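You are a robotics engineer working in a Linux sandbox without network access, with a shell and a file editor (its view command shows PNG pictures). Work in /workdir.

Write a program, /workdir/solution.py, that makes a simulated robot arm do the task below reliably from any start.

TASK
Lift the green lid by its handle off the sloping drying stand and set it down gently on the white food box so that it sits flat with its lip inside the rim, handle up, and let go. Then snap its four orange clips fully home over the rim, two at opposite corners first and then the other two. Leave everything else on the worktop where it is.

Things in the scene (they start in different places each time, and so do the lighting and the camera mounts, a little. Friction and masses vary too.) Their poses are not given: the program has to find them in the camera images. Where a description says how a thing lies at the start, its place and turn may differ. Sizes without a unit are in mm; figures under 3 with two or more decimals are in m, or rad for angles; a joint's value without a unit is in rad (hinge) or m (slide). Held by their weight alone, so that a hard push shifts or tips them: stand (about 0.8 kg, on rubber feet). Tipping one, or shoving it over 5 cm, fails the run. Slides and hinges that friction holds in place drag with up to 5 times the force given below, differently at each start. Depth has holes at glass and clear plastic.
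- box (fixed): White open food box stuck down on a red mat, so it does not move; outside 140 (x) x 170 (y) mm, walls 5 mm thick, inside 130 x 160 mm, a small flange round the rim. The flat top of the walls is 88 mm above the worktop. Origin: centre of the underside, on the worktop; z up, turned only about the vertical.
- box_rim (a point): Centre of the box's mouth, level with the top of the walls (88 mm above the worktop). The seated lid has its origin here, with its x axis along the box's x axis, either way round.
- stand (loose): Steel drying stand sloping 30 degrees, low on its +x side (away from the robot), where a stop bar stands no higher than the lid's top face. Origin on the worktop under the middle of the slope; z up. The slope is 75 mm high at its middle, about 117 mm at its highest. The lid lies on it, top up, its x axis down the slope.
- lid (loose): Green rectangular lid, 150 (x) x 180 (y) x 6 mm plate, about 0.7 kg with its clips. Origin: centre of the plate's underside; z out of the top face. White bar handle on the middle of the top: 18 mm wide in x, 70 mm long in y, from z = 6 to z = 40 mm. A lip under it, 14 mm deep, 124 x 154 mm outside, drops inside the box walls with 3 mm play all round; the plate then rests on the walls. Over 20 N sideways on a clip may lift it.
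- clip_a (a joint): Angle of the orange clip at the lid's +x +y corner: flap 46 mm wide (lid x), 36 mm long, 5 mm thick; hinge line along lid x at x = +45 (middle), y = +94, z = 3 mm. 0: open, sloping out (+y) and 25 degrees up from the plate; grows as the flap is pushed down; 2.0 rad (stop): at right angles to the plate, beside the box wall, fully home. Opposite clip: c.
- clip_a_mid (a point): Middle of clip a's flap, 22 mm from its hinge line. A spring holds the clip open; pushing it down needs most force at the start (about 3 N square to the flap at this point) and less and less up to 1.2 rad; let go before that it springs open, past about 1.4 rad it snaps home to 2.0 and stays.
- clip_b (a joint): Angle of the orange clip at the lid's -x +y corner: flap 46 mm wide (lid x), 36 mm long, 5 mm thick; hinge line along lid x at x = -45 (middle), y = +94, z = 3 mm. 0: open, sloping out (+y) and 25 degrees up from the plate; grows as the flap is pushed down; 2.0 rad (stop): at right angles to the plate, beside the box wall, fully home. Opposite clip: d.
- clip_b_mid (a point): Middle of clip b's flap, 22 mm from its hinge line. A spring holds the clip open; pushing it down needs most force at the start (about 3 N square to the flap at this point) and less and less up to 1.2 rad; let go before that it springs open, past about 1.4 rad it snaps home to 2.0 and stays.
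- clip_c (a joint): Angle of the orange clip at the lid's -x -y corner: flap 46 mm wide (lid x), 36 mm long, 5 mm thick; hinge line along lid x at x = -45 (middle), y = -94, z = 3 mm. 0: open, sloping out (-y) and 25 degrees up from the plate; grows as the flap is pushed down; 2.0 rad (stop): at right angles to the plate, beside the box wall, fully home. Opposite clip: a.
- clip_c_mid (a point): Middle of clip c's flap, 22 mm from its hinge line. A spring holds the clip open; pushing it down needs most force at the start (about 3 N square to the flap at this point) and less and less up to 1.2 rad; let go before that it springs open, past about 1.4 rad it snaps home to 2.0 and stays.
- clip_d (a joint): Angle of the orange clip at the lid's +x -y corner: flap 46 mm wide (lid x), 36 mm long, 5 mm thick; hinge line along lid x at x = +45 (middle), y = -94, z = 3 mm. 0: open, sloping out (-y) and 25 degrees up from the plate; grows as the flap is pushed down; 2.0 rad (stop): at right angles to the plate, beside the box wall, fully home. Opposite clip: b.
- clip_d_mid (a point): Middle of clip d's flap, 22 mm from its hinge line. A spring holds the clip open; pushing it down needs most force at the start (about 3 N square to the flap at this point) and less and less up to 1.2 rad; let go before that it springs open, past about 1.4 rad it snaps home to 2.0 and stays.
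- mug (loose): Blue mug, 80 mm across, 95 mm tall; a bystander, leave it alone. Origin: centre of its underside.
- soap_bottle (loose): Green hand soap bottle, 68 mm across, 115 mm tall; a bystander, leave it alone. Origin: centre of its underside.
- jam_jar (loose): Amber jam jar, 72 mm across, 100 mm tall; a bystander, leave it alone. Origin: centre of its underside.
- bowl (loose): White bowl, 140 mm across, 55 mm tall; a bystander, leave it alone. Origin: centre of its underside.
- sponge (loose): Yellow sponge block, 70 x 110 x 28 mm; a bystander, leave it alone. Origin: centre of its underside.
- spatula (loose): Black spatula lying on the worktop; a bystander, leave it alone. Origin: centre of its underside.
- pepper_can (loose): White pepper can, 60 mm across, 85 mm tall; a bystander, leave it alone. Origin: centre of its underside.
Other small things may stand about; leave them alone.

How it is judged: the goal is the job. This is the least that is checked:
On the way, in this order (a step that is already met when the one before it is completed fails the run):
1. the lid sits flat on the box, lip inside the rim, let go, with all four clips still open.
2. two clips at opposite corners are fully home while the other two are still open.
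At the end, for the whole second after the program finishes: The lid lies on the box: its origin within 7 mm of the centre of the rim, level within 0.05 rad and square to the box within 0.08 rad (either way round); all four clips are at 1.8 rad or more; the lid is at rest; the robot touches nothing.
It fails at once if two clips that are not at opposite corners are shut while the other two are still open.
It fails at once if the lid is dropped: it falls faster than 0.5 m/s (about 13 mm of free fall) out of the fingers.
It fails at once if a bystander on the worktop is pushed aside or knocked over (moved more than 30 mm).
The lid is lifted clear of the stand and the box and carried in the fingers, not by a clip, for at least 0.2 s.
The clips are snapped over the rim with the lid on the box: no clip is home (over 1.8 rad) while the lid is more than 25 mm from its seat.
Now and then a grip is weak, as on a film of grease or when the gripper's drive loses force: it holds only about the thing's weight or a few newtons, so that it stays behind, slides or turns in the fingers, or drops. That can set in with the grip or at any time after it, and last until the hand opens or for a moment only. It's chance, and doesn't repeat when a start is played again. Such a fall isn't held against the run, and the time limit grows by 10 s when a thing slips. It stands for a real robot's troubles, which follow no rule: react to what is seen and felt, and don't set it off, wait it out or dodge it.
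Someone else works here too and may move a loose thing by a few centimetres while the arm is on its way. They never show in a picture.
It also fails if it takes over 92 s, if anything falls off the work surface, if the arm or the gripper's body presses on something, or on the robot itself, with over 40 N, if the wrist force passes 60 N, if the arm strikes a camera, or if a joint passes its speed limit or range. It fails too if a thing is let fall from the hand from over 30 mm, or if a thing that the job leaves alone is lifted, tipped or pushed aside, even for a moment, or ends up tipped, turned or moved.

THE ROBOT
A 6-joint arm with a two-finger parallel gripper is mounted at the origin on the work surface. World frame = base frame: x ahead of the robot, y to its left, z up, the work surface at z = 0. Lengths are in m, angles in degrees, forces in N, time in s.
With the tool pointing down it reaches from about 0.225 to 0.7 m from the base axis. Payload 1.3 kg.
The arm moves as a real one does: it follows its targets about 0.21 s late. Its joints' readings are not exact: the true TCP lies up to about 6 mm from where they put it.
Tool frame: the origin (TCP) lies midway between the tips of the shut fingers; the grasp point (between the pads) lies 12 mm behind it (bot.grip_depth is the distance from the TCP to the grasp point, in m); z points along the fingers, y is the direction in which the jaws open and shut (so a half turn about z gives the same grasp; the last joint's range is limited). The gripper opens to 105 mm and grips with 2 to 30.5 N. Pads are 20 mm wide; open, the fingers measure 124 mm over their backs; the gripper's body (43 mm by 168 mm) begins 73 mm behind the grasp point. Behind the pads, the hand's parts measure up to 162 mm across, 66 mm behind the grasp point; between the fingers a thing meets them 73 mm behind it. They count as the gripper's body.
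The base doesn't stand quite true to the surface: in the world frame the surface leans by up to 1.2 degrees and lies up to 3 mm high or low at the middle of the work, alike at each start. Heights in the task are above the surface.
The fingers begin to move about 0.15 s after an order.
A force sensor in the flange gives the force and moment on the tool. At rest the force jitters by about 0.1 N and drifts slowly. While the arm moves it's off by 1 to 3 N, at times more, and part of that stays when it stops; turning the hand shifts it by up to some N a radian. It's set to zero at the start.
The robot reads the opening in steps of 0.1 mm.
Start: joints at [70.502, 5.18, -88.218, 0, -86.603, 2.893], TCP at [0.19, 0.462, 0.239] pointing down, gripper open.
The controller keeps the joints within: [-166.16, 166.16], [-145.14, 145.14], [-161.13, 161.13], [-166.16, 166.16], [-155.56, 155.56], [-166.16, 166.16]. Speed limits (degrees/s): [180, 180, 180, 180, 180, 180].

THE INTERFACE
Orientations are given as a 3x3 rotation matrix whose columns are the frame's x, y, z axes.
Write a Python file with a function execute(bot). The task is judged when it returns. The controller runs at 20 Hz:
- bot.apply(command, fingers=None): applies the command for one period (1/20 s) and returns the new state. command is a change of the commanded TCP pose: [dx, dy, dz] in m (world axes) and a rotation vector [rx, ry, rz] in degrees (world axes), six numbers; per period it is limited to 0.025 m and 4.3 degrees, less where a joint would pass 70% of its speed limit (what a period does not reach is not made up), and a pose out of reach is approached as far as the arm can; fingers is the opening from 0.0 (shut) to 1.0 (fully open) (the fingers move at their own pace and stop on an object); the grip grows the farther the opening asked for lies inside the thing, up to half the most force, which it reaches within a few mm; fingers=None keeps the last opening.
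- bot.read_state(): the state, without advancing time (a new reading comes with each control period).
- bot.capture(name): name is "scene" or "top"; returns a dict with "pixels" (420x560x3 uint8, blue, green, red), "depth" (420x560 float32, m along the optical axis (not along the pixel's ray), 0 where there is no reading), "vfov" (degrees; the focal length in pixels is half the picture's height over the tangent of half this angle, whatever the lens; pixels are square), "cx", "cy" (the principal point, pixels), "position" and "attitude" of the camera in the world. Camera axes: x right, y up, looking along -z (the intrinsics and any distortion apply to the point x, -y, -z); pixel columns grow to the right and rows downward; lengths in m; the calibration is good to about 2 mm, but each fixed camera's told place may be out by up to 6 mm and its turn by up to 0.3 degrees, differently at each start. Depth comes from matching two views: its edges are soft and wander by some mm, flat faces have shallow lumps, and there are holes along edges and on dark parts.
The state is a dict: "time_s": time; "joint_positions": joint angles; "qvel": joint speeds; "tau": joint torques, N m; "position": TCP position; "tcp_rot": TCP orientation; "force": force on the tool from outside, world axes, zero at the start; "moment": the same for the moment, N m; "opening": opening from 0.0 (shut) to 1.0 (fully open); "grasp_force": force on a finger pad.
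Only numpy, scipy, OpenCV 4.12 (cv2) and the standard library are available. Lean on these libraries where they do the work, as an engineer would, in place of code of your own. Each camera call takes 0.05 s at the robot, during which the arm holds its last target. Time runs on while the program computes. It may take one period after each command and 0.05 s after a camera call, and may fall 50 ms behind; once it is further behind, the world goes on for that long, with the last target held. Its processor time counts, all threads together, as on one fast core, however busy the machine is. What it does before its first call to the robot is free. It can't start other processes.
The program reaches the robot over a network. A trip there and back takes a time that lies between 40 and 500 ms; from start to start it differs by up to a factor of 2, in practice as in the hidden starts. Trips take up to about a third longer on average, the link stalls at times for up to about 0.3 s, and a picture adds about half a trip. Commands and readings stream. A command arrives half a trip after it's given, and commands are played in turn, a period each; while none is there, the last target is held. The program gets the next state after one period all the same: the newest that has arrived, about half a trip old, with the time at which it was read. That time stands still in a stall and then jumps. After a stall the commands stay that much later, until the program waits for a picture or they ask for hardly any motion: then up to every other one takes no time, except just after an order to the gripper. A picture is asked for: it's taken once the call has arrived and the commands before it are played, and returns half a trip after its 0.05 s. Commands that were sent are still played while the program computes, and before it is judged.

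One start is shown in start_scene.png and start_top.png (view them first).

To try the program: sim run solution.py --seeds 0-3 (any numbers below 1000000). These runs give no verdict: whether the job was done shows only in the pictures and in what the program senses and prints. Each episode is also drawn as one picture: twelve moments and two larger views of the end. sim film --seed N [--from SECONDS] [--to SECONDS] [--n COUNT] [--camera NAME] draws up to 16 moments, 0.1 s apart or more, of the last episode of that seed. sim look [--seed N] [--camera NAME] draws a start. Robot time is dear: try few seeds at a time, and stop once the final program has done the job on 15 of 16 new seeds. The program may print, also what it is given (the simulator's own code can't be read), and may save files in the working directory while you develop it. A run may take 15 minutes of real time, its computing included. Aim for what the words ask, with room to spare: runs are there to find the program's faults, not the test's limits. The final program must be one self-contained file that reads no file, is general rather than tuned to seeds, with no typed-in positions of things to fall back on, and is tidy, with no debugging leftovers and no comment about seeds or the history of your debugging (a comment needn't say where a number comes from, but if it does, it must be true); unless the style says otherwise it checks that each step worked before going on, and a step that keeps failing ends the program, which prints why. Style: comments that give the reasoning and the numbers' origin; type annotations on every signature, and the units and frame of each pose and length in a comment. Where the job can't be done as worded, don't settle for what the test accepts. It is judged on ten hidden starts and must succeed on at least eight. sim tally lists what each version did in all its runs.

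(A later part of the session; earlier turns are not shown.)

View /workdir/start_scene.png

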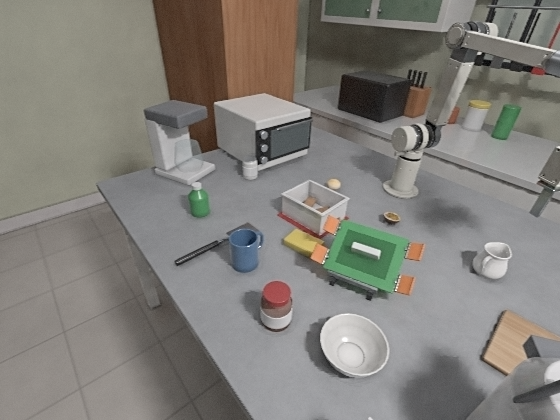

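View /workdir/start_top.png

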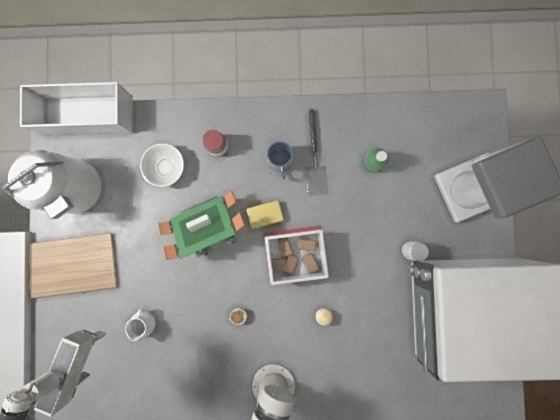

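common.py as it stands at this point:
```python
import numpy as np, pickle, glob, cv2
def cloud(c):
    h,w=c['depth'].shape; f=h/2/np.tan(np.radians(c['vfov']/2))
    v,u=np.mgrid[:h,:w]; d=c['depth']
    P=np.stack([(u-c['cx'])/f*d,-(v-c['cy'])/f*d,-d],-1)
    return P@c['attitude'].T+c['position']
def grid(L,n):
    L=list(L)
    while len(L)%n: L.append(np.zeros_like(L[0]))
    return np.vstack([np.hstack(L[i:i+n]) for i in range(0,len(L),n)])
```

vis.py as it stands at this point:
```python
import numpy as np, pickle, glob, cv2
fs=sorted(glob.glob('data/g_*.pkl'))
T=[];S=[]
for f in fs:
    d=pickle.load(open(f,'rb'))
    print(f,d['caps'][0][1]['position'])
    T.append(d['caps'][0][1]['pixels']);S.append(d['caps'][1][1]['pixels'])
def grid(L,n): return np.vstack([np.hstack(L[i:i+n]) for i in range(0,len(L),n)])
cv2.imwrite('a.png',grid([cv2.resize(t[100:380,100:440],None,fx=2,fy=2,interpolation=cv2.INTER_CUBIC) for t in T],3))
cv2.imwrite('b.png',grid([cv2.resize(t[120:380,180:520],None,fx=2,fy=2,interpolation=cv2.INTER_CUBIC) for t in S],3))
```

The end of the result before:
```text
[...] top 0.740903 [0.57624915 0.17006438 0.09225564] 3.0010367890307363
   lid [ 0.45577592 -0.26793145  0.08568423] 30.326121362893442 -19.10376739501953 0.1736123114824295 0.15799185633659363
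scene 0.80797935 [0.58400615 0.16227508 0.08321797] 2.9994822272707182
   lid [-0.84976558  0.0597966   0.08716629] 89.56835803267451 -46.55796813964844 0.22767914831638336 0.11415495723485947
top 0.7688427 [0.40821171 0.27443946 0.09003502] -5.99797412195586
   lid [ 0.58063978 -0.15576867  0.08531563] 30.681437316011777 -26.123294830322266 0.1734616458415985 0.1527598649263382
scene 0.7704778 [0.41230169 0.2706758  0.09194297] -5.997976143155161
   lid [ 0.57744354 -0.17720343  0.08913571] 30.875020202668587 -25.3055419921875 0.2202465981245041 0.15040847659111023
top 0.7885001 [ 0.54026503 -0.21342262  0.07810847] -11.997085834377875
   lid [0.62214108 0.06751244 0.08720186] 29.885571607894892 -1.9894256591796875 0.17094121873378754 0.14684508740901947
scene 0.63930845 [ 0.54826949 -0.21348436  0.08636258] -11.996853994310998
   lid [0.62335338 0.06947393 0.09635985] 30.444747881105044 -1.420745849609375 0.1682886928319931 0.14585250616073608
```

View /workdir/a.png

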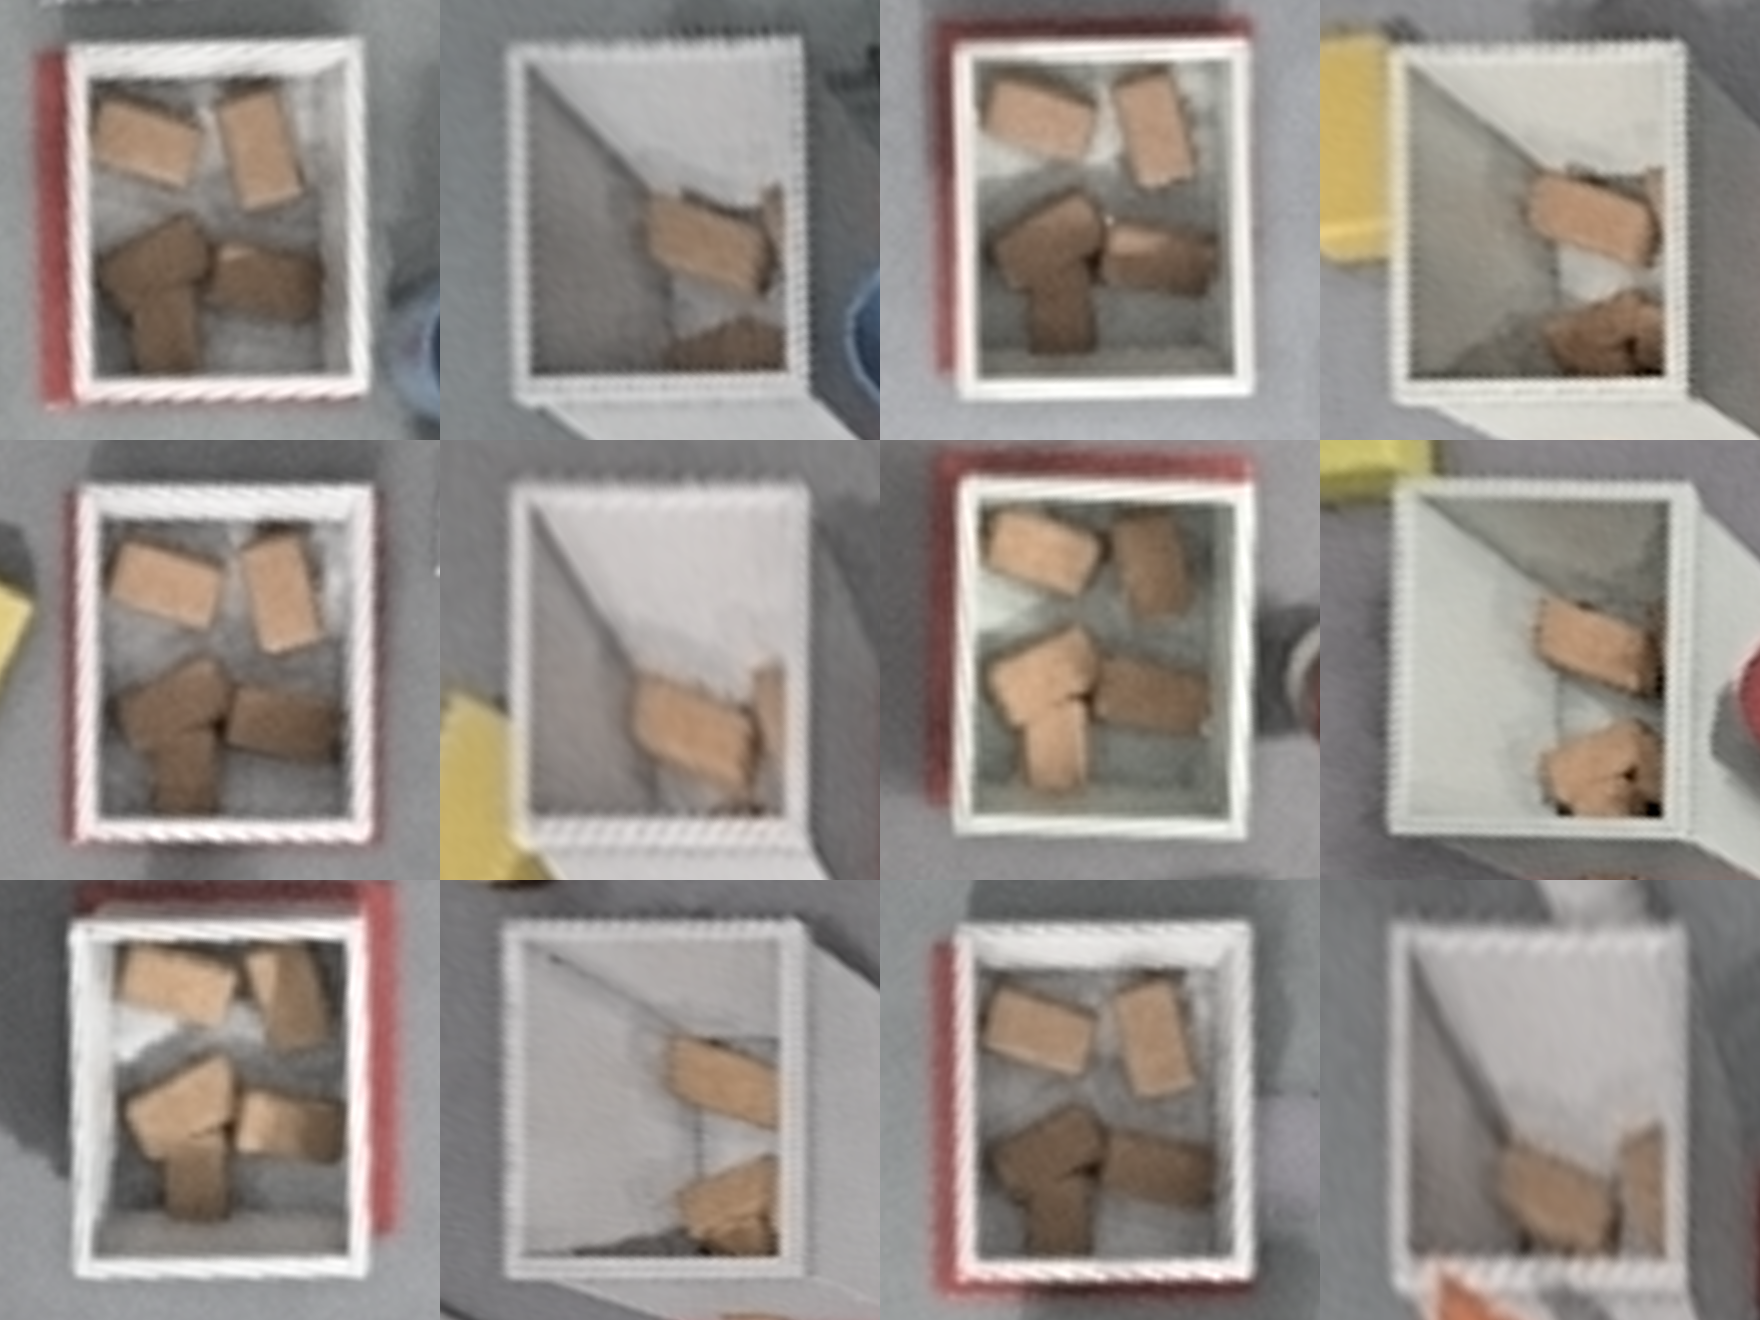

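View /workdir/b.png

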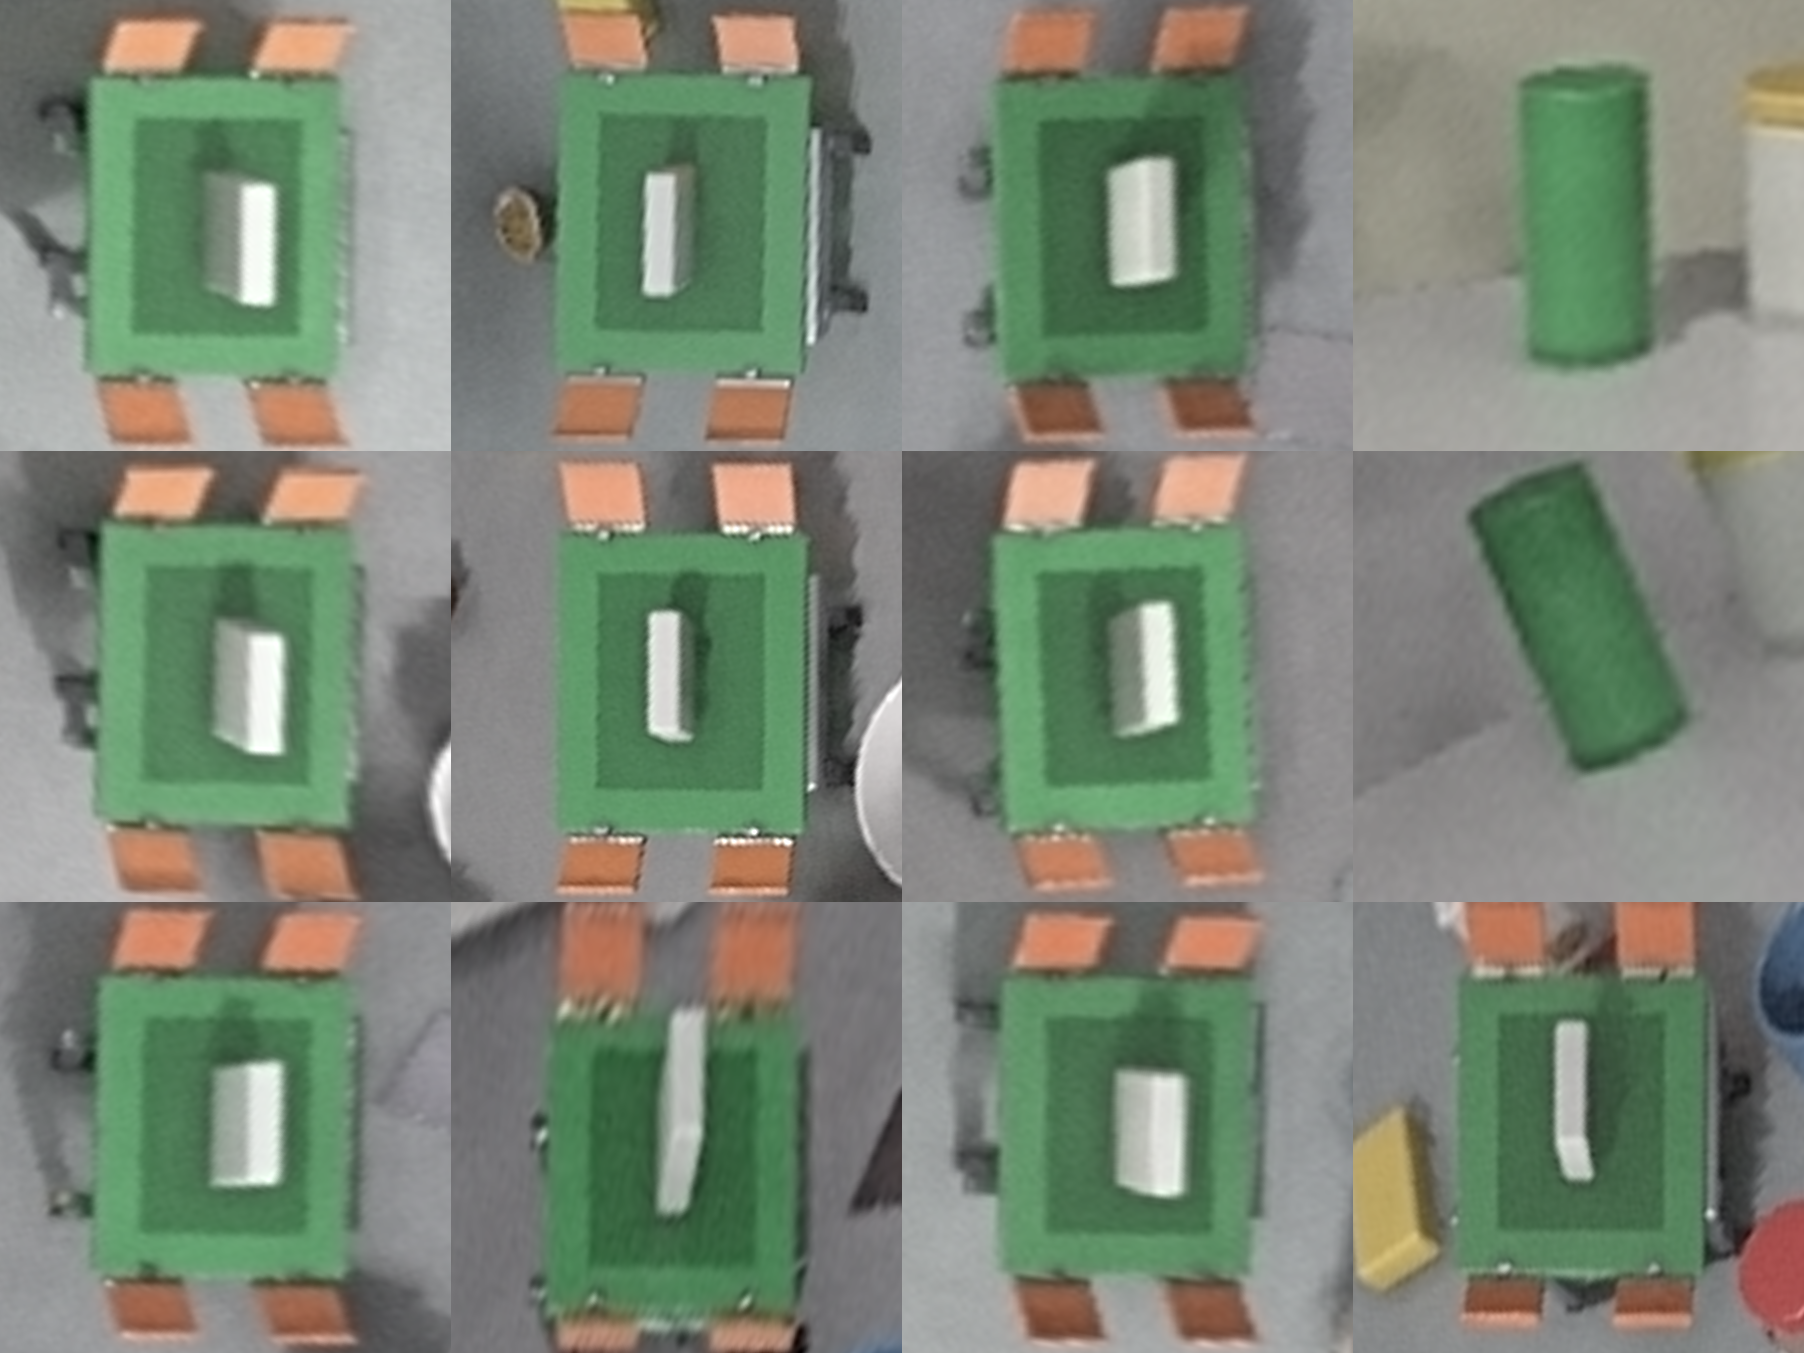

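```bash
cd /workdir; cat > p1.py <<'E'
"""Put the green lid on the food box and snap its four clips home.

Lengths are in m, angles in rad, forces in N and times in s unless a name says
otherwise. A pose is a 4x4 matrix taking a thing's own frame into the frame named.

Frames
  robot: the base frame, as the arm's readings give it.
  seen:  the base frame as the cameras give it, after they are matched to each other.
  lid, rim, tool: as in the task (the rim frame is the pose of the seated lid).
"""
from __future__ import annotations

from dataclasses import dataclass
from typing import Any, Callable

import cv2
import numpy as np
from scipy import ndimage
from scipy.optimize import least_squares
from scipy.spatial.transform import Rotation

Array = np.ndarray

# Sizes from the task; half sizes are (x, y) in the lid or rim frame, m.
RIM_HEIGHT = 0.088
MOUTH_HALF = (0.065, 0.080)
PLATE_HALF = (0.075, 0.090)
PLATE_TOP = 0.006
LIP_DEPTH = 0.014
HANDLE_TOP = 0.040
HINGE_X, HINGE_Y, HINGE_Z = 0.045, 0.094, 0.003
CLIP_RISE = np.radians(25)      # slope of an open flap above the plate
# Half sizes the task leaves out, measured in the pictures, m.
FLANGE_HALF = (0.074, 0.089)
PANEL_HALF = (0.050, 0.065)     # the darker panel in the lid's top face


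class StepFailed(Exception):
    """A step that cannot be made to work; its text says why."""


# ---------------------------------------------------------------- geometry

def pose(rot: Array, pos: Any) -> Array:
    """Pose from a 3x3 rotation and a position (m)."""
    out = np.eye(4)
    out[:3, :3], out[:3, 3] = rot, pos
    return out


def shift(x: float = 0.0, y: float = 0.0, z: float = 0.0) -> Array:
    """Pure translation (m)."""
    return pose(np.eye(3), (x, y, z))


def turn(axis: str, angle: float) -> Array:
    """Pure rotation (rad) about a coordinate axis."""
    return pose(Rotation.from_euler(axis, angle).as_matrix(), (0, 0, 0))


def inv(frame: Array) -> Array:
    """Inverse pose."""
    return np.linalg.inv(frame)


def carry(frame: Array, points: Any) -> Array:
    """Points (..., 3; m) given in `frame`, expressed in the frame that holds it."""
    return np.asarray(points) @ frame[:3, :3].T + frame[:3, 3]


def rotvec(rot: Array) -> Array:
    """Rotation vector (rad) of a 3x3 rotation."""
    return Rotation.from_matrix(rot).as_rotvec()


def upright(normal: Array, point: Any) -> Array:
    """Pose at `point` (m) whose z is `normal`, turned as little as can be."""
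    return pose(Rotation.align_vectors([normal], [[0, 0, 1]])[0].as_matrix(), point)


def facing(frame: Array, x_axis: Array) -> Array:
    """Of the two half-turn twins of a lid or rim pose, the one with x nearer `x_axis`."""
    return frame if frame[:3, 0] @ x_axis >= 0 else frame @ turn("z", np.pi)


def grid(half: float, cell: float) -> Array:
    """Square grid of points (n, n, 3; m) in the plane z = 0, indexed [x, y]."""
    ticks = np.arange(-round(half / cell), round(half / cell) + 1) * cell
    x, y = np.meshgrid(ticks, ticks, indexing="ij")
    return np.stack([x, y, np.zeros_like(x)], axis=-1)


# -------------------------------------------------------------- perception

class View:
    """One picture with its camera's pose; all points are in the seen frame, m."""

    def __init__(self, shot: dict[str, Any], correction: Array) -> None:
        depth, bgr = shot["depth"], shot["pixels"]
        self.focal = depth.shape[0] / 2 / np.tan(np.radians(shot["vfov"]) / 2)
        self.centre = np.array([shot["cx"], shot["cy"]])
        # Camera pose with x right, y down and z ahead.
        self.camera = correction @ pose(shot["attitude"] * [1, -1, -1], shot["position"])
        row, col = np.indices(depth.shape)
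        self.depth = depth
        self.valid = depth > 0
        self.points = carry(self.camera, np.dstack([
            (col - self.centre[0]) / self.focal * depth,
            (row - self.centre[1]) / self.focal * depth, depth]))
        self.grey = cv2.cvtColor(bgr, cv2.COLOR_BGR2GRAY).astype(np.float32)
        blue, green, red = cv2.split(bgr.astype(np.float32))
        self.greenness = green - (blue + red) / 2
        # Colour classes go by hue (0..180) and saturation, which shade hardly changes.
        hsv = cv2.cvtColor(bgr, cv2.COLOR_BGR2HSV)
        self.green = cv2.inRange(hsv, (50, 60, 25), (85, 255, 255)) > 0
        self.orange = cv2.inRange(hsv, (4, 70, 60), (19, 255, 255)) > 0

    def range_of(self, points: Array) -> Array:
        """Distance (m) of points along the optical axis."""
        return (points - self.camera[:3, 3]) @ self.camera[:3, 2]

    def project(self, points: Array) -> Array:
        """Pixel (column, row) of each point."""
        local = (points - self.camera[:3, 3]) @ self.camera[:3, :3]
        return local[..., :2] / local[..., 2:] * self.focal + self.centre

    def at(self, image: Array, points: Array) -> Array:
        """Value of `image` at the pixel nearest each point; 0 outside the picture."""
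        col, row = np.moveaxis(self.project(points), -1, 0)
        return ndimage.map_coordinates(image, [row, col], order=0)

    def beyond(self, points: Array) -> Array:
        """How far (m) behind each point the seen surface lies; 0 where depth is missing."""
        depth = self.at(self.depth, points)
        return np.where(depth > 0, depth - self.range_of(points), 0.0)

    def in_reach(self) -> Array:
        """Mask of pixels that show something in front of the robot and near enough to matter."""
        x, y = self.points[..., 0], self.points[..., 1]
        return self.valid & (x > 0.1) & (np.hypot(x, y) < 0.85)


@dataclass
class EdgeHits:
    """Points of a model's outline and where a picture shows them."""
    view: View
    model: Array      # (n, 3) m, in the thing's frame
    pixel: Array      # (n, 2) px
    normal: Array     # (n, 2) unit vectors across the edge, in the picture

    def misses(self, frame: Array) -> Array:
        """Distance (px) across the edge between model and picture for a pose (seen frame)."""
        return np.sum((self.view.project(carry(frame, self.model)) - self.pixel) * self.normal, 1)


def outline(half: tuple[float, float], z: float) -> tuple[Array, Array]:
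    """Points (m) every 3 mm round a rectangle, short of its corners, and outward normals."""
    points, normals = [], []
    for axis in (0, 1):
        along = np.arange(0.006 - half[1 - axis], half[1 - axis] - 0.005, 0.003)
        for sign in (1, -1):
            side = np.full((len(along), 3), z, dtype=float)
            side[:, axis], side[:, 1 - axis] = sign * half[axis], along
            points.append(side)
            normals.append(np.tile(sign * np.eye(3)[axis], (len(along), 1)))
    return np.vstack(points), np.vstack(normals)


def faces_camera(view: View, frame: Array, points: Array, normals: Array) -> Array:
    """Mask of the side faces (points and normals in `frame`) that the camera looks at."""
    eye = carry(inv(frame), view.camera[:3, 3])
    return np.sum((eye - points) * normals, axis=1) > 0


def find_edges(view: View, image: Array, frame: Array, points: Array, normals: Array,
               reach_px: float) -> EdgeHits:
    """Find, near each model point, the steepest fall of `image` along its normal."""
    step_px, least_fall = 0.25, 5.0     # the fall is in grey levels a pixel, twice the noise
    start = view.project(carry(frame, points))
    along = view.project(carry(frame, points + 1e-3 * np.cross([0, 0, 1], normals))) - start
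    out = view.project(carry(frame, points + 1e-3 * normals)) - start
    across = along[:, ::-1] * [1, -1] / np.linalg.norm(along, axis=1, keepdims=True)
    across *= np.sign(np.sum(across * out, axis=1, keepdims=True))
    offsets = np.arange(-reach_px - 1, reach_px + 1.01, step_px)
    taps = (start[:, None] + offsets[:, None] * across[:, None]).astype(np.float32)
    profile = cv2.remap(image, taps[..., 0], taps[..., 1], cv2.INTER_CUBIC)
    fall = -ndimage.gaussian_filter1d(profile, 0.5 / step_px, axis=1, order=1) / step_px
    fall, offsets = fall[:, 4:-4], offsets[4:-4]
    peak = fall.argmax(axis=1)
    good = (peak > 0) & (peak < len(offsets) - 1) & (fall.max(axis=1) > least_fall)
    pixel = start + offsets[peak, None] * across
    return EdgeHits(view, points[good], pixel[good], across[good])


def refit(frame: Array, misses: Callable[[Array], Array], free: list[int]) -> Array:
    """Robustly adjust a pose; `free` picks from its own (x, y, z, rx, ry, rz)."""
    def moved(values: Array) -> Array:
        change = np.zeros(6)
        change[free] = values
        return frame @ pose(Rotation.from_rotvec(change[3:]).as_matrix(), change[:3])

    fit = least_squares(lambda values: misses(moved(values)), np.zeros(len(free)),
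                        loss="cauchy", f_scale=0.5, x_scale=0.01, max_nfev=12)
    return moved(fit.x)


def best_match(image: Array, cell: float, half: float,
               template: Callable[[Array, Array], Array]) -> tuple[float, Array]:
    """Slide and turn a template, a function of its own x and y (m), over an image on a `grid`.

    Returns the best score and the template's pose in the grid's frame.
    """
    patch = grid(half, cell)
    best = (-np.inf, np.eye(4))
    for yaw in np.radians(np.arange(-90, 90, 3)):
        local = carry(turn("z", -yaw), patch)
        kernel = template(local[..., 0], local[..., 1]).astype(np.float32)
        score = cv2.filter2D(image.astype(np.float32), -1, kernel, borderType=cv2.BORDER_CONSTANT)
        if score.max() > best[0]:
            index = np.array(np.unravel_index(score.argmax(), score.shape))
            x, y = (index - image.shape[0] // 2) * cell
            best = (float(score.max()), shift(x, y) @ turn("z", yaw))
    return best


def find_worktop(view: View) -> Array:
    """Pose (seen frame) lying in the worktop under the robot's base, z along its normal."""
    points = view.points[view.in_reach()][::3]
    design = np.c_[points[:, :2], np.ones(len(points))]
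    plane = np.zeros(3)
    for band in (0.025, 0.012, 0.007, 0.006):   # narrows to twice the depth noise
        near = np.abs(design @ plane - points[:, 2]) < band
        plane = np.linalg.lstsq(design[near], points[near, 2], rcond=None)[0]
    return upright(np.array([-plane[0], -plane[1], 1.0]), (0, 0, plane[2]))


def search_rim(view: View, worktop: Array) -> Array:
    """Rough rim pose (seen frame): a hollow rectangle of points at the rim's height."""
    cell, half = 0.004, 0.6
    area = worktop @ shift(x=0.45, z=RIM_HEIGHT)
    points = carry(inv(area), view.points[view.in_reach()])
    points = points[(points[:, 2] > -0.028) & (points[:, 2] < 0.012)]  # soft depth reads thin walls low
    bins = (np.arange(2 * round(half / cell) + 2) - round(half / cell) - 0.5) * cell
    filled = np.histogram2d(points[:, 0], points[:, 1], [bins, bins])[0] > 0

    def ring(x: Array, y: Array) -> Array:
        out = np.maximum(np.abs(x) - MOUTH_HALF[0], np.abs(y) - MOUTH_HALF[1])
        wall, hollow = np.exp(-(out / 0.004 - 1) ** 2), out < -0.008
        return wall / wall.sum() - hollow / hollow.sum()

    score, found = best_match(filled, cell, 0.13, ring)
    if score < 0.4:     # a rim in full view scores about 0.8
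        raise StepFailed("the box is not to be seen")
    return facing(area @ found, np.array([1.0, 0, 0]))


def fit_rim(view: View, rim: Array) -> Array:
    """Sharpen a rim pose (seen frame) on the edges of its bright top face."""
    for reach_px in (3.0, 1.5, 1.25):
        hits = []
        for half, sign in ((FLANGE_HALF, 1), (MOUTH_HALF, -1)):
            points, normals = outline(half, 0.0)
            normals = sign * normals
            # A white wall in view blurs into the rim; only the outer edges
            # under a camera that looks straight down are spared that.
            clear = ~faces_camera(view, rim, points, normals) | (sign > 0 and view.camera[2, 2] < -0.9)
            hits.append(find_edges(view, view.grey, rim, points[clear], normals[clear], reach_px))
        rim = refit(rim, lambda f: np.concatenate([h.misses(f) for h in hits]), [0, 1, 5])
    return rim


def plate_points(view: View) -> Array:
    """Points (seen frame) of green pixels, without the edges, where depth is unsound."""
    inner = ndimage.binary_erosion(view.green & view.valid)
    return view.points[inner & view.in_reach()]


def search_lid(views: list[View]) -> Array | None:
    """Rough lid pose (seen frame) from nothing: the largest flat green patch, then its outline."""
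    points = np.vstack([plate_points(view) for view in views])
    # One point for each 5 mm cube, so that a count of points stands for an area.
    points = points[np.unique(np.round(points / 0.005), axis=0, return_index=True)[1]]
    if len(points) < 60:
        return None
    rng = np.random.default_rng(0)
    best = np.zeros(len(points), bool)
    for corner in points[rng.integers(len(points), size=300)]:
        near = np.linalg.norm(points - corner, axis=1) < 0.2
        sides = rng.choice(points[near], 2) - corner
        normal = np.cross(*sides)
        if abs(normal[2]) > 0.4 * np.linalg.norm(normal):
            flat = near & (np.abs((points - corner) @ normal) < 0.004 * np.linalg.norm(normal))
            best = flat if flat.sum() > best.sum() else best
    if best.sum() < 60:
        return None
    middle = np.median(points[best], axis=0)
    best &= np.linalg.norm(points - middle, axis=1) < 0.2
    middle = points[best].mean(axis=0)
    normal = np.linalg.svd(points[best] - middle, full_matrices=False)[2][2]
    plane = upright(normal * np.sign(normal[2]), middle)

    # Green in the plane speaks for the plate, a clear view through it against;
    # what the arm hides says nothing.
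    cell = 0.003
    spots = carry(plane, grid(0.21, cell))
    votes = np.zeros(spots.shape[:2])
    for view in views:
        gap, green = view.beyond(spots), view.at(view.green, spots)
        votes += 1.0 * (green & (np.abs(gap) < 0.02)) - 1.0 * (~green & (gap > 0.012))
    _, found = best_match(votes, cell, 0.12,
                          lambda x, y: (np.abs(x) < PLATE_HALF[0]) & (np.abs(y) < PLATE_HALF[1]))
    return plane @ found @ shift(z=-PLATE_TOP)


def lid_edges(view: View, lid: Array, reach_px: float) -> list[EdgeHits]:
    """The edges of the lid's dark panel and of its plate that are in plain view."""
    points, normals = outline(PANEL_HALF, PLATE_TOP)
    panel = find_edges(view, -view.grey, lid, points, normals, reach_px)
    plain = (view.at(view.green, carry(lid, points + 0.009 * normals))
             & view.at(view.green, carry(lid, points - 0.009 * normals)))
    hits = []
    if plain.any():
        hits.append(find_edges(view, -view.grey, lid, points[plain], normals[plain], reach_px))
    # Where the plate's side is in view, green runs on down to the lip: no use.
    points, normals = outline(PLATE_HALF, PLATE_TOP)
    plain = (~faces_camera(view, lid, points, normals)
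             & view.at(view.green, carry(lid, points - 0.009 * normals))
             & (view.beyond(carry(lid, points + 0.009 * normals)) > -0.02)
             & ((normals[:, 0] != 0) | (np.abs(points[:, 0]) < 0.018)))     # not at the hinges
    if plain.any():
        hits.append(find_edges(view, view.greenness, lid, points[plain], normals[plain], reach_px))
    return hits


def fit_lid(views: list[View], lid: Array) -> Array | None:
    """Sharpen a lid pose (seen frame) on its edges and depth; None if they do not bear it out."""
    green = np.vstack([plate_points(view) for view in views])
    for reach_px in (3.5, 2.0, 1.5):
        hits = [hit for view in views for hit in lid_edges(view, lid, reach_px)]
        local = carry(inv(lid), green)
        face = green[np.all(np.abs(local - [0, 0, PLATE_TOP]) < [0.070, 0.085, 0.012], axis=1)]
        if len(face) < 50 or not hits:
            return None

        def misses(frame: Array) -> Array:
            # Depth is lumpy, so 15 mm of it weighs as one pixel of edge.
            height = (carry(inv(frame), face)[:, 2] - PLATE_TOP) / 0.015
            return np.concatenate([hit.misses(frame) for hit in hits] + [height])

        lid = refit(lid, misses, list(range(6)))
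    agreed = np.vstack([hit.model[np.abs(hit.misses(lid)) < 0.6] for hit in hits])
    across_x = np.isin(np.abs(agreed[:, 0]), (PANEL_HALF[0], PLATE_HALF[0])).sum()
    # 20 points are 60 mm of edge; it takes that much in both directions.
    return lid if min(across_x, len(agreed) - across_x) >= 20 else None


class Cameras:
    """Both cameras, matched to each other on the worktop and the box, which stay put."""

    def __init__(self, bot: Any) -> None:
        self.bot = bot
        shots = {name: bot.capture(name) for name in ("top", "scene")}
        top, scene = (View(shot, np.eye(4)) for shot in shots.values())
        rim_top = fit_rim(top, search_rim(top, find_worktop(top)))
        rim_scene = fit_rim(scene, search_rim(scene, find_worktop(scene)))
        rim_scene = facing(rim_scene, rim_top[:3, 0])
        apart = inv(rim_top) @ rim_scene
        if np.linalg.norm(apart[:3, 3]) > 0.035:    # beyond both cameras' stated errors
            raise StepFailed("the cameras disagree on where the box is")
        # The cameras' errors are independent, so halfway is the best guess.
        self.rim = rim_top @ pose(Rotation.from_rotvec(rotvec(apart[:3, :3]) / 2).as_matrix(),
                                  apart[:3, 3] / 2)
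        self.corrections = {"top": self.rim @ inv(rim_top), "scene": self.rim @ inv(rim_scene)}
        self.first = [View(shot, self.corrections[name]) for name, shot in shots.items()]

    def look(self) -> list[View]:
        """Fresh pictures, the top camera's first."""
        return [View(self.bot.capture(name), fix) for name, fix in self.corrections.items()]
E
sed -i '/    panel = find_edges/d' p1.py
cat > v4.py <<'E'
from common import pickle,glob,grid as G
from p1 import *
import time
np.set_printoptions(precision=2,suppress=True,linewidth=150)
class FB:
    def __init__(s,caps): s.c=list(caps)
    def capture(s,n): return s.c.pop(0)[1]
def d6(A,B):
    D=inv(A)@B; return np.r_[D[:3,3]*1e3,np.degrees(rotvec(D[:3,:3]))]
def draw(v,T,rects,half=45,k=6):
    c=v.project(T[:3,3]).round().astype(int); im=cv2.getRectSubPix(v.bgr,(2*half+1,2*half+1),(float(c[0]),float(c[1])));im=cv2.resize(im,None,fx=k,fy=k,interpolation=cv2.INTER_CUBIC)
    for h,z in rects:
        for p in v.project(carry(T,outline(h,z)[0][::2])): cv2.circle(im,tuple(((p-c+half+.5)*k-.5).round().astype(int).tolist()),1,(255,0,255),-1)
    return im
if __name__=='__main__':
  L=[]
  for f in sorted(glob.glob('data/g_*.pkl')):
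    d=pickle.load(open(f,'rb'));t=time.process_time();C=Cameras(FB(d['caps']));t1=time.process_time()
    print('corr',d6(C.rim,C.corrections['top']@C.rim),'rim',C.rim[:3,3]*1e3)
    l0=search_lid(C.first);t2=time.process_time();l=fit_lid(C.first,l0);print('t',t1-t,t2-t1,time.process_time()-t2)
    print(' coarse',d6(l,l0),'h',(inv(C.rim)@l)[2,3]*1e3+88,'tilt',np.degrees(np.arccos(l[:3,2]@C.rim[:3,2])))
    for v in C.first:
        lv=fit_lid([v],l); print('  single',None if lv is None else d6(l,lv))
        for h in lid_edges(v,l,1.5):
            m=h.misses(l);o=[]
            for ax in(0,1):
                for s in(1,-1):
                    k=np.isin(h.model[:,ax]*s,(PANEL_HALF[ax],PLATE_HALF[ax]));o.append('%5.2f(%d)'%(np.median(m[k]),k.sum()) if k.any() else '   -   ')
            print('     ',*o)
    vs=C.look();print('  again',d6(l,fit_lid(vs,l)),[d6(C.rim,fit_rim(v,C.rim))[[0,1,5]] for v in vs])
    for v,(n,c) in zip(C.first,d['caps']):
        v.bgr=c['pixels'];L+=[draw(v,C.rim,[(FLANGE_HALF,0),(MOUTH_HALF,0)],45,4),draw(v,l,[(PLATE_HALF,.006),(PANEL_HALF,.006)],45,4)]
  cv2.imwrite('a.png',G(L,4))
E
python v4.py
```

View /workdir/a.png

```text
corr [-4.38 -0.25  1.27  0.08  0.1   0.15] rim [671.32 -78.93  87.18]
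t 1.200747179 0.11956175000000036 0.0392324799999999
 coarse [-0.95 -2.24  0.4   0.05 -0.31  0.52] h 86.54430992005189 tilt 30.054143628034144
  single [-0.41  0.23 -0.17 -0.11  0.23  0.2 ]
       0.00(40)  0.00(40)  0.00(30)  0.00(30)
       0.50(57)    -     0.25(12)    -   
  single [ 0.47 -0.25  0.68  0.09 -0.18 -0.18]
       0.00(40)  0.00(40)  0.00(30)  0.00(30)
         -     0.25(57)  0.13(12)    -   
  again [ 0.02  0.05  0.1   0.1  -0.11 -0.06] [array([-0.01, -0.02, -0.03]), array([ 0.03, -0.01,  0.06])]
corr [ 0.26  1.88 -2.13  0.04 -0.08  0.15] rim [573.96 120.65  88.94]
t 1.25732437 0.11412222000000005 0.023030429999999935
 coarse [ 0.9   0.92 -0.21 -0.02 -0.25  0.01] h 87.74150614242447 tilt 30.163129619793335
  single [ 1.07 -0.02 -0.51  0.14 -0.01 -0.1 ]
      -0.25(40)  0.25(40)  0.00(30)  0.00(30)
       0.00(57)    -       -     0.25(12)
  single [-0.44 -1.15 -0.54 -0.06  0.4  -0.05]
       0.00(40)  0.00(40)  0.00(30)  0.00(20)
       0.50(56)    -       -     0.00(2)
  again [ 0.1  -0.06  0.04  0.03 -0.06  0.02] [array([-0.  ,  0.03, -0.02]), array([-0.02,  0.11, -0.13])]
Traceback (most recent call last):
  File "/workdir/v4.py", line 18, in <module>
    d=pickle.load(open(f,'rb'));t=time.process_time();C=Cameras(FB(d['caps']));t1=time.process_time()
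                                                        ~~~~~~~^^^^^^^^^^^^^^^
  File "/workdir/p1.py", line 363, in __init__
    rim_top = fit_rim(top, search_rim(top, find_worktop(top)))
  File "/workdir/p1.py", line 267, in fit_rim
    hits.append(find_edges(view, view.grey, rim, points[clear], normals[clear], reach_px))
                ~~~~~~~~~~^^^^^^^^^^^^^^^^^^^^^^^^^^^^^^^^^^^^^^^^^^^^^^^^^^^^^^^^^^^^^^^
  File "/workdir/p1.py", line 186, in find_edges
    profile = cv2.remap(image, taps[..., 0], taps[..., 1], cv2.INTER_CUBIC)
cv2.error: OpenCV(4.12.0) /io/opencv/modules/imgproc/src/imgwarp.cpp:1703: error: (-215:Assertion failed) !_map1.empty() in function 'remap'
```

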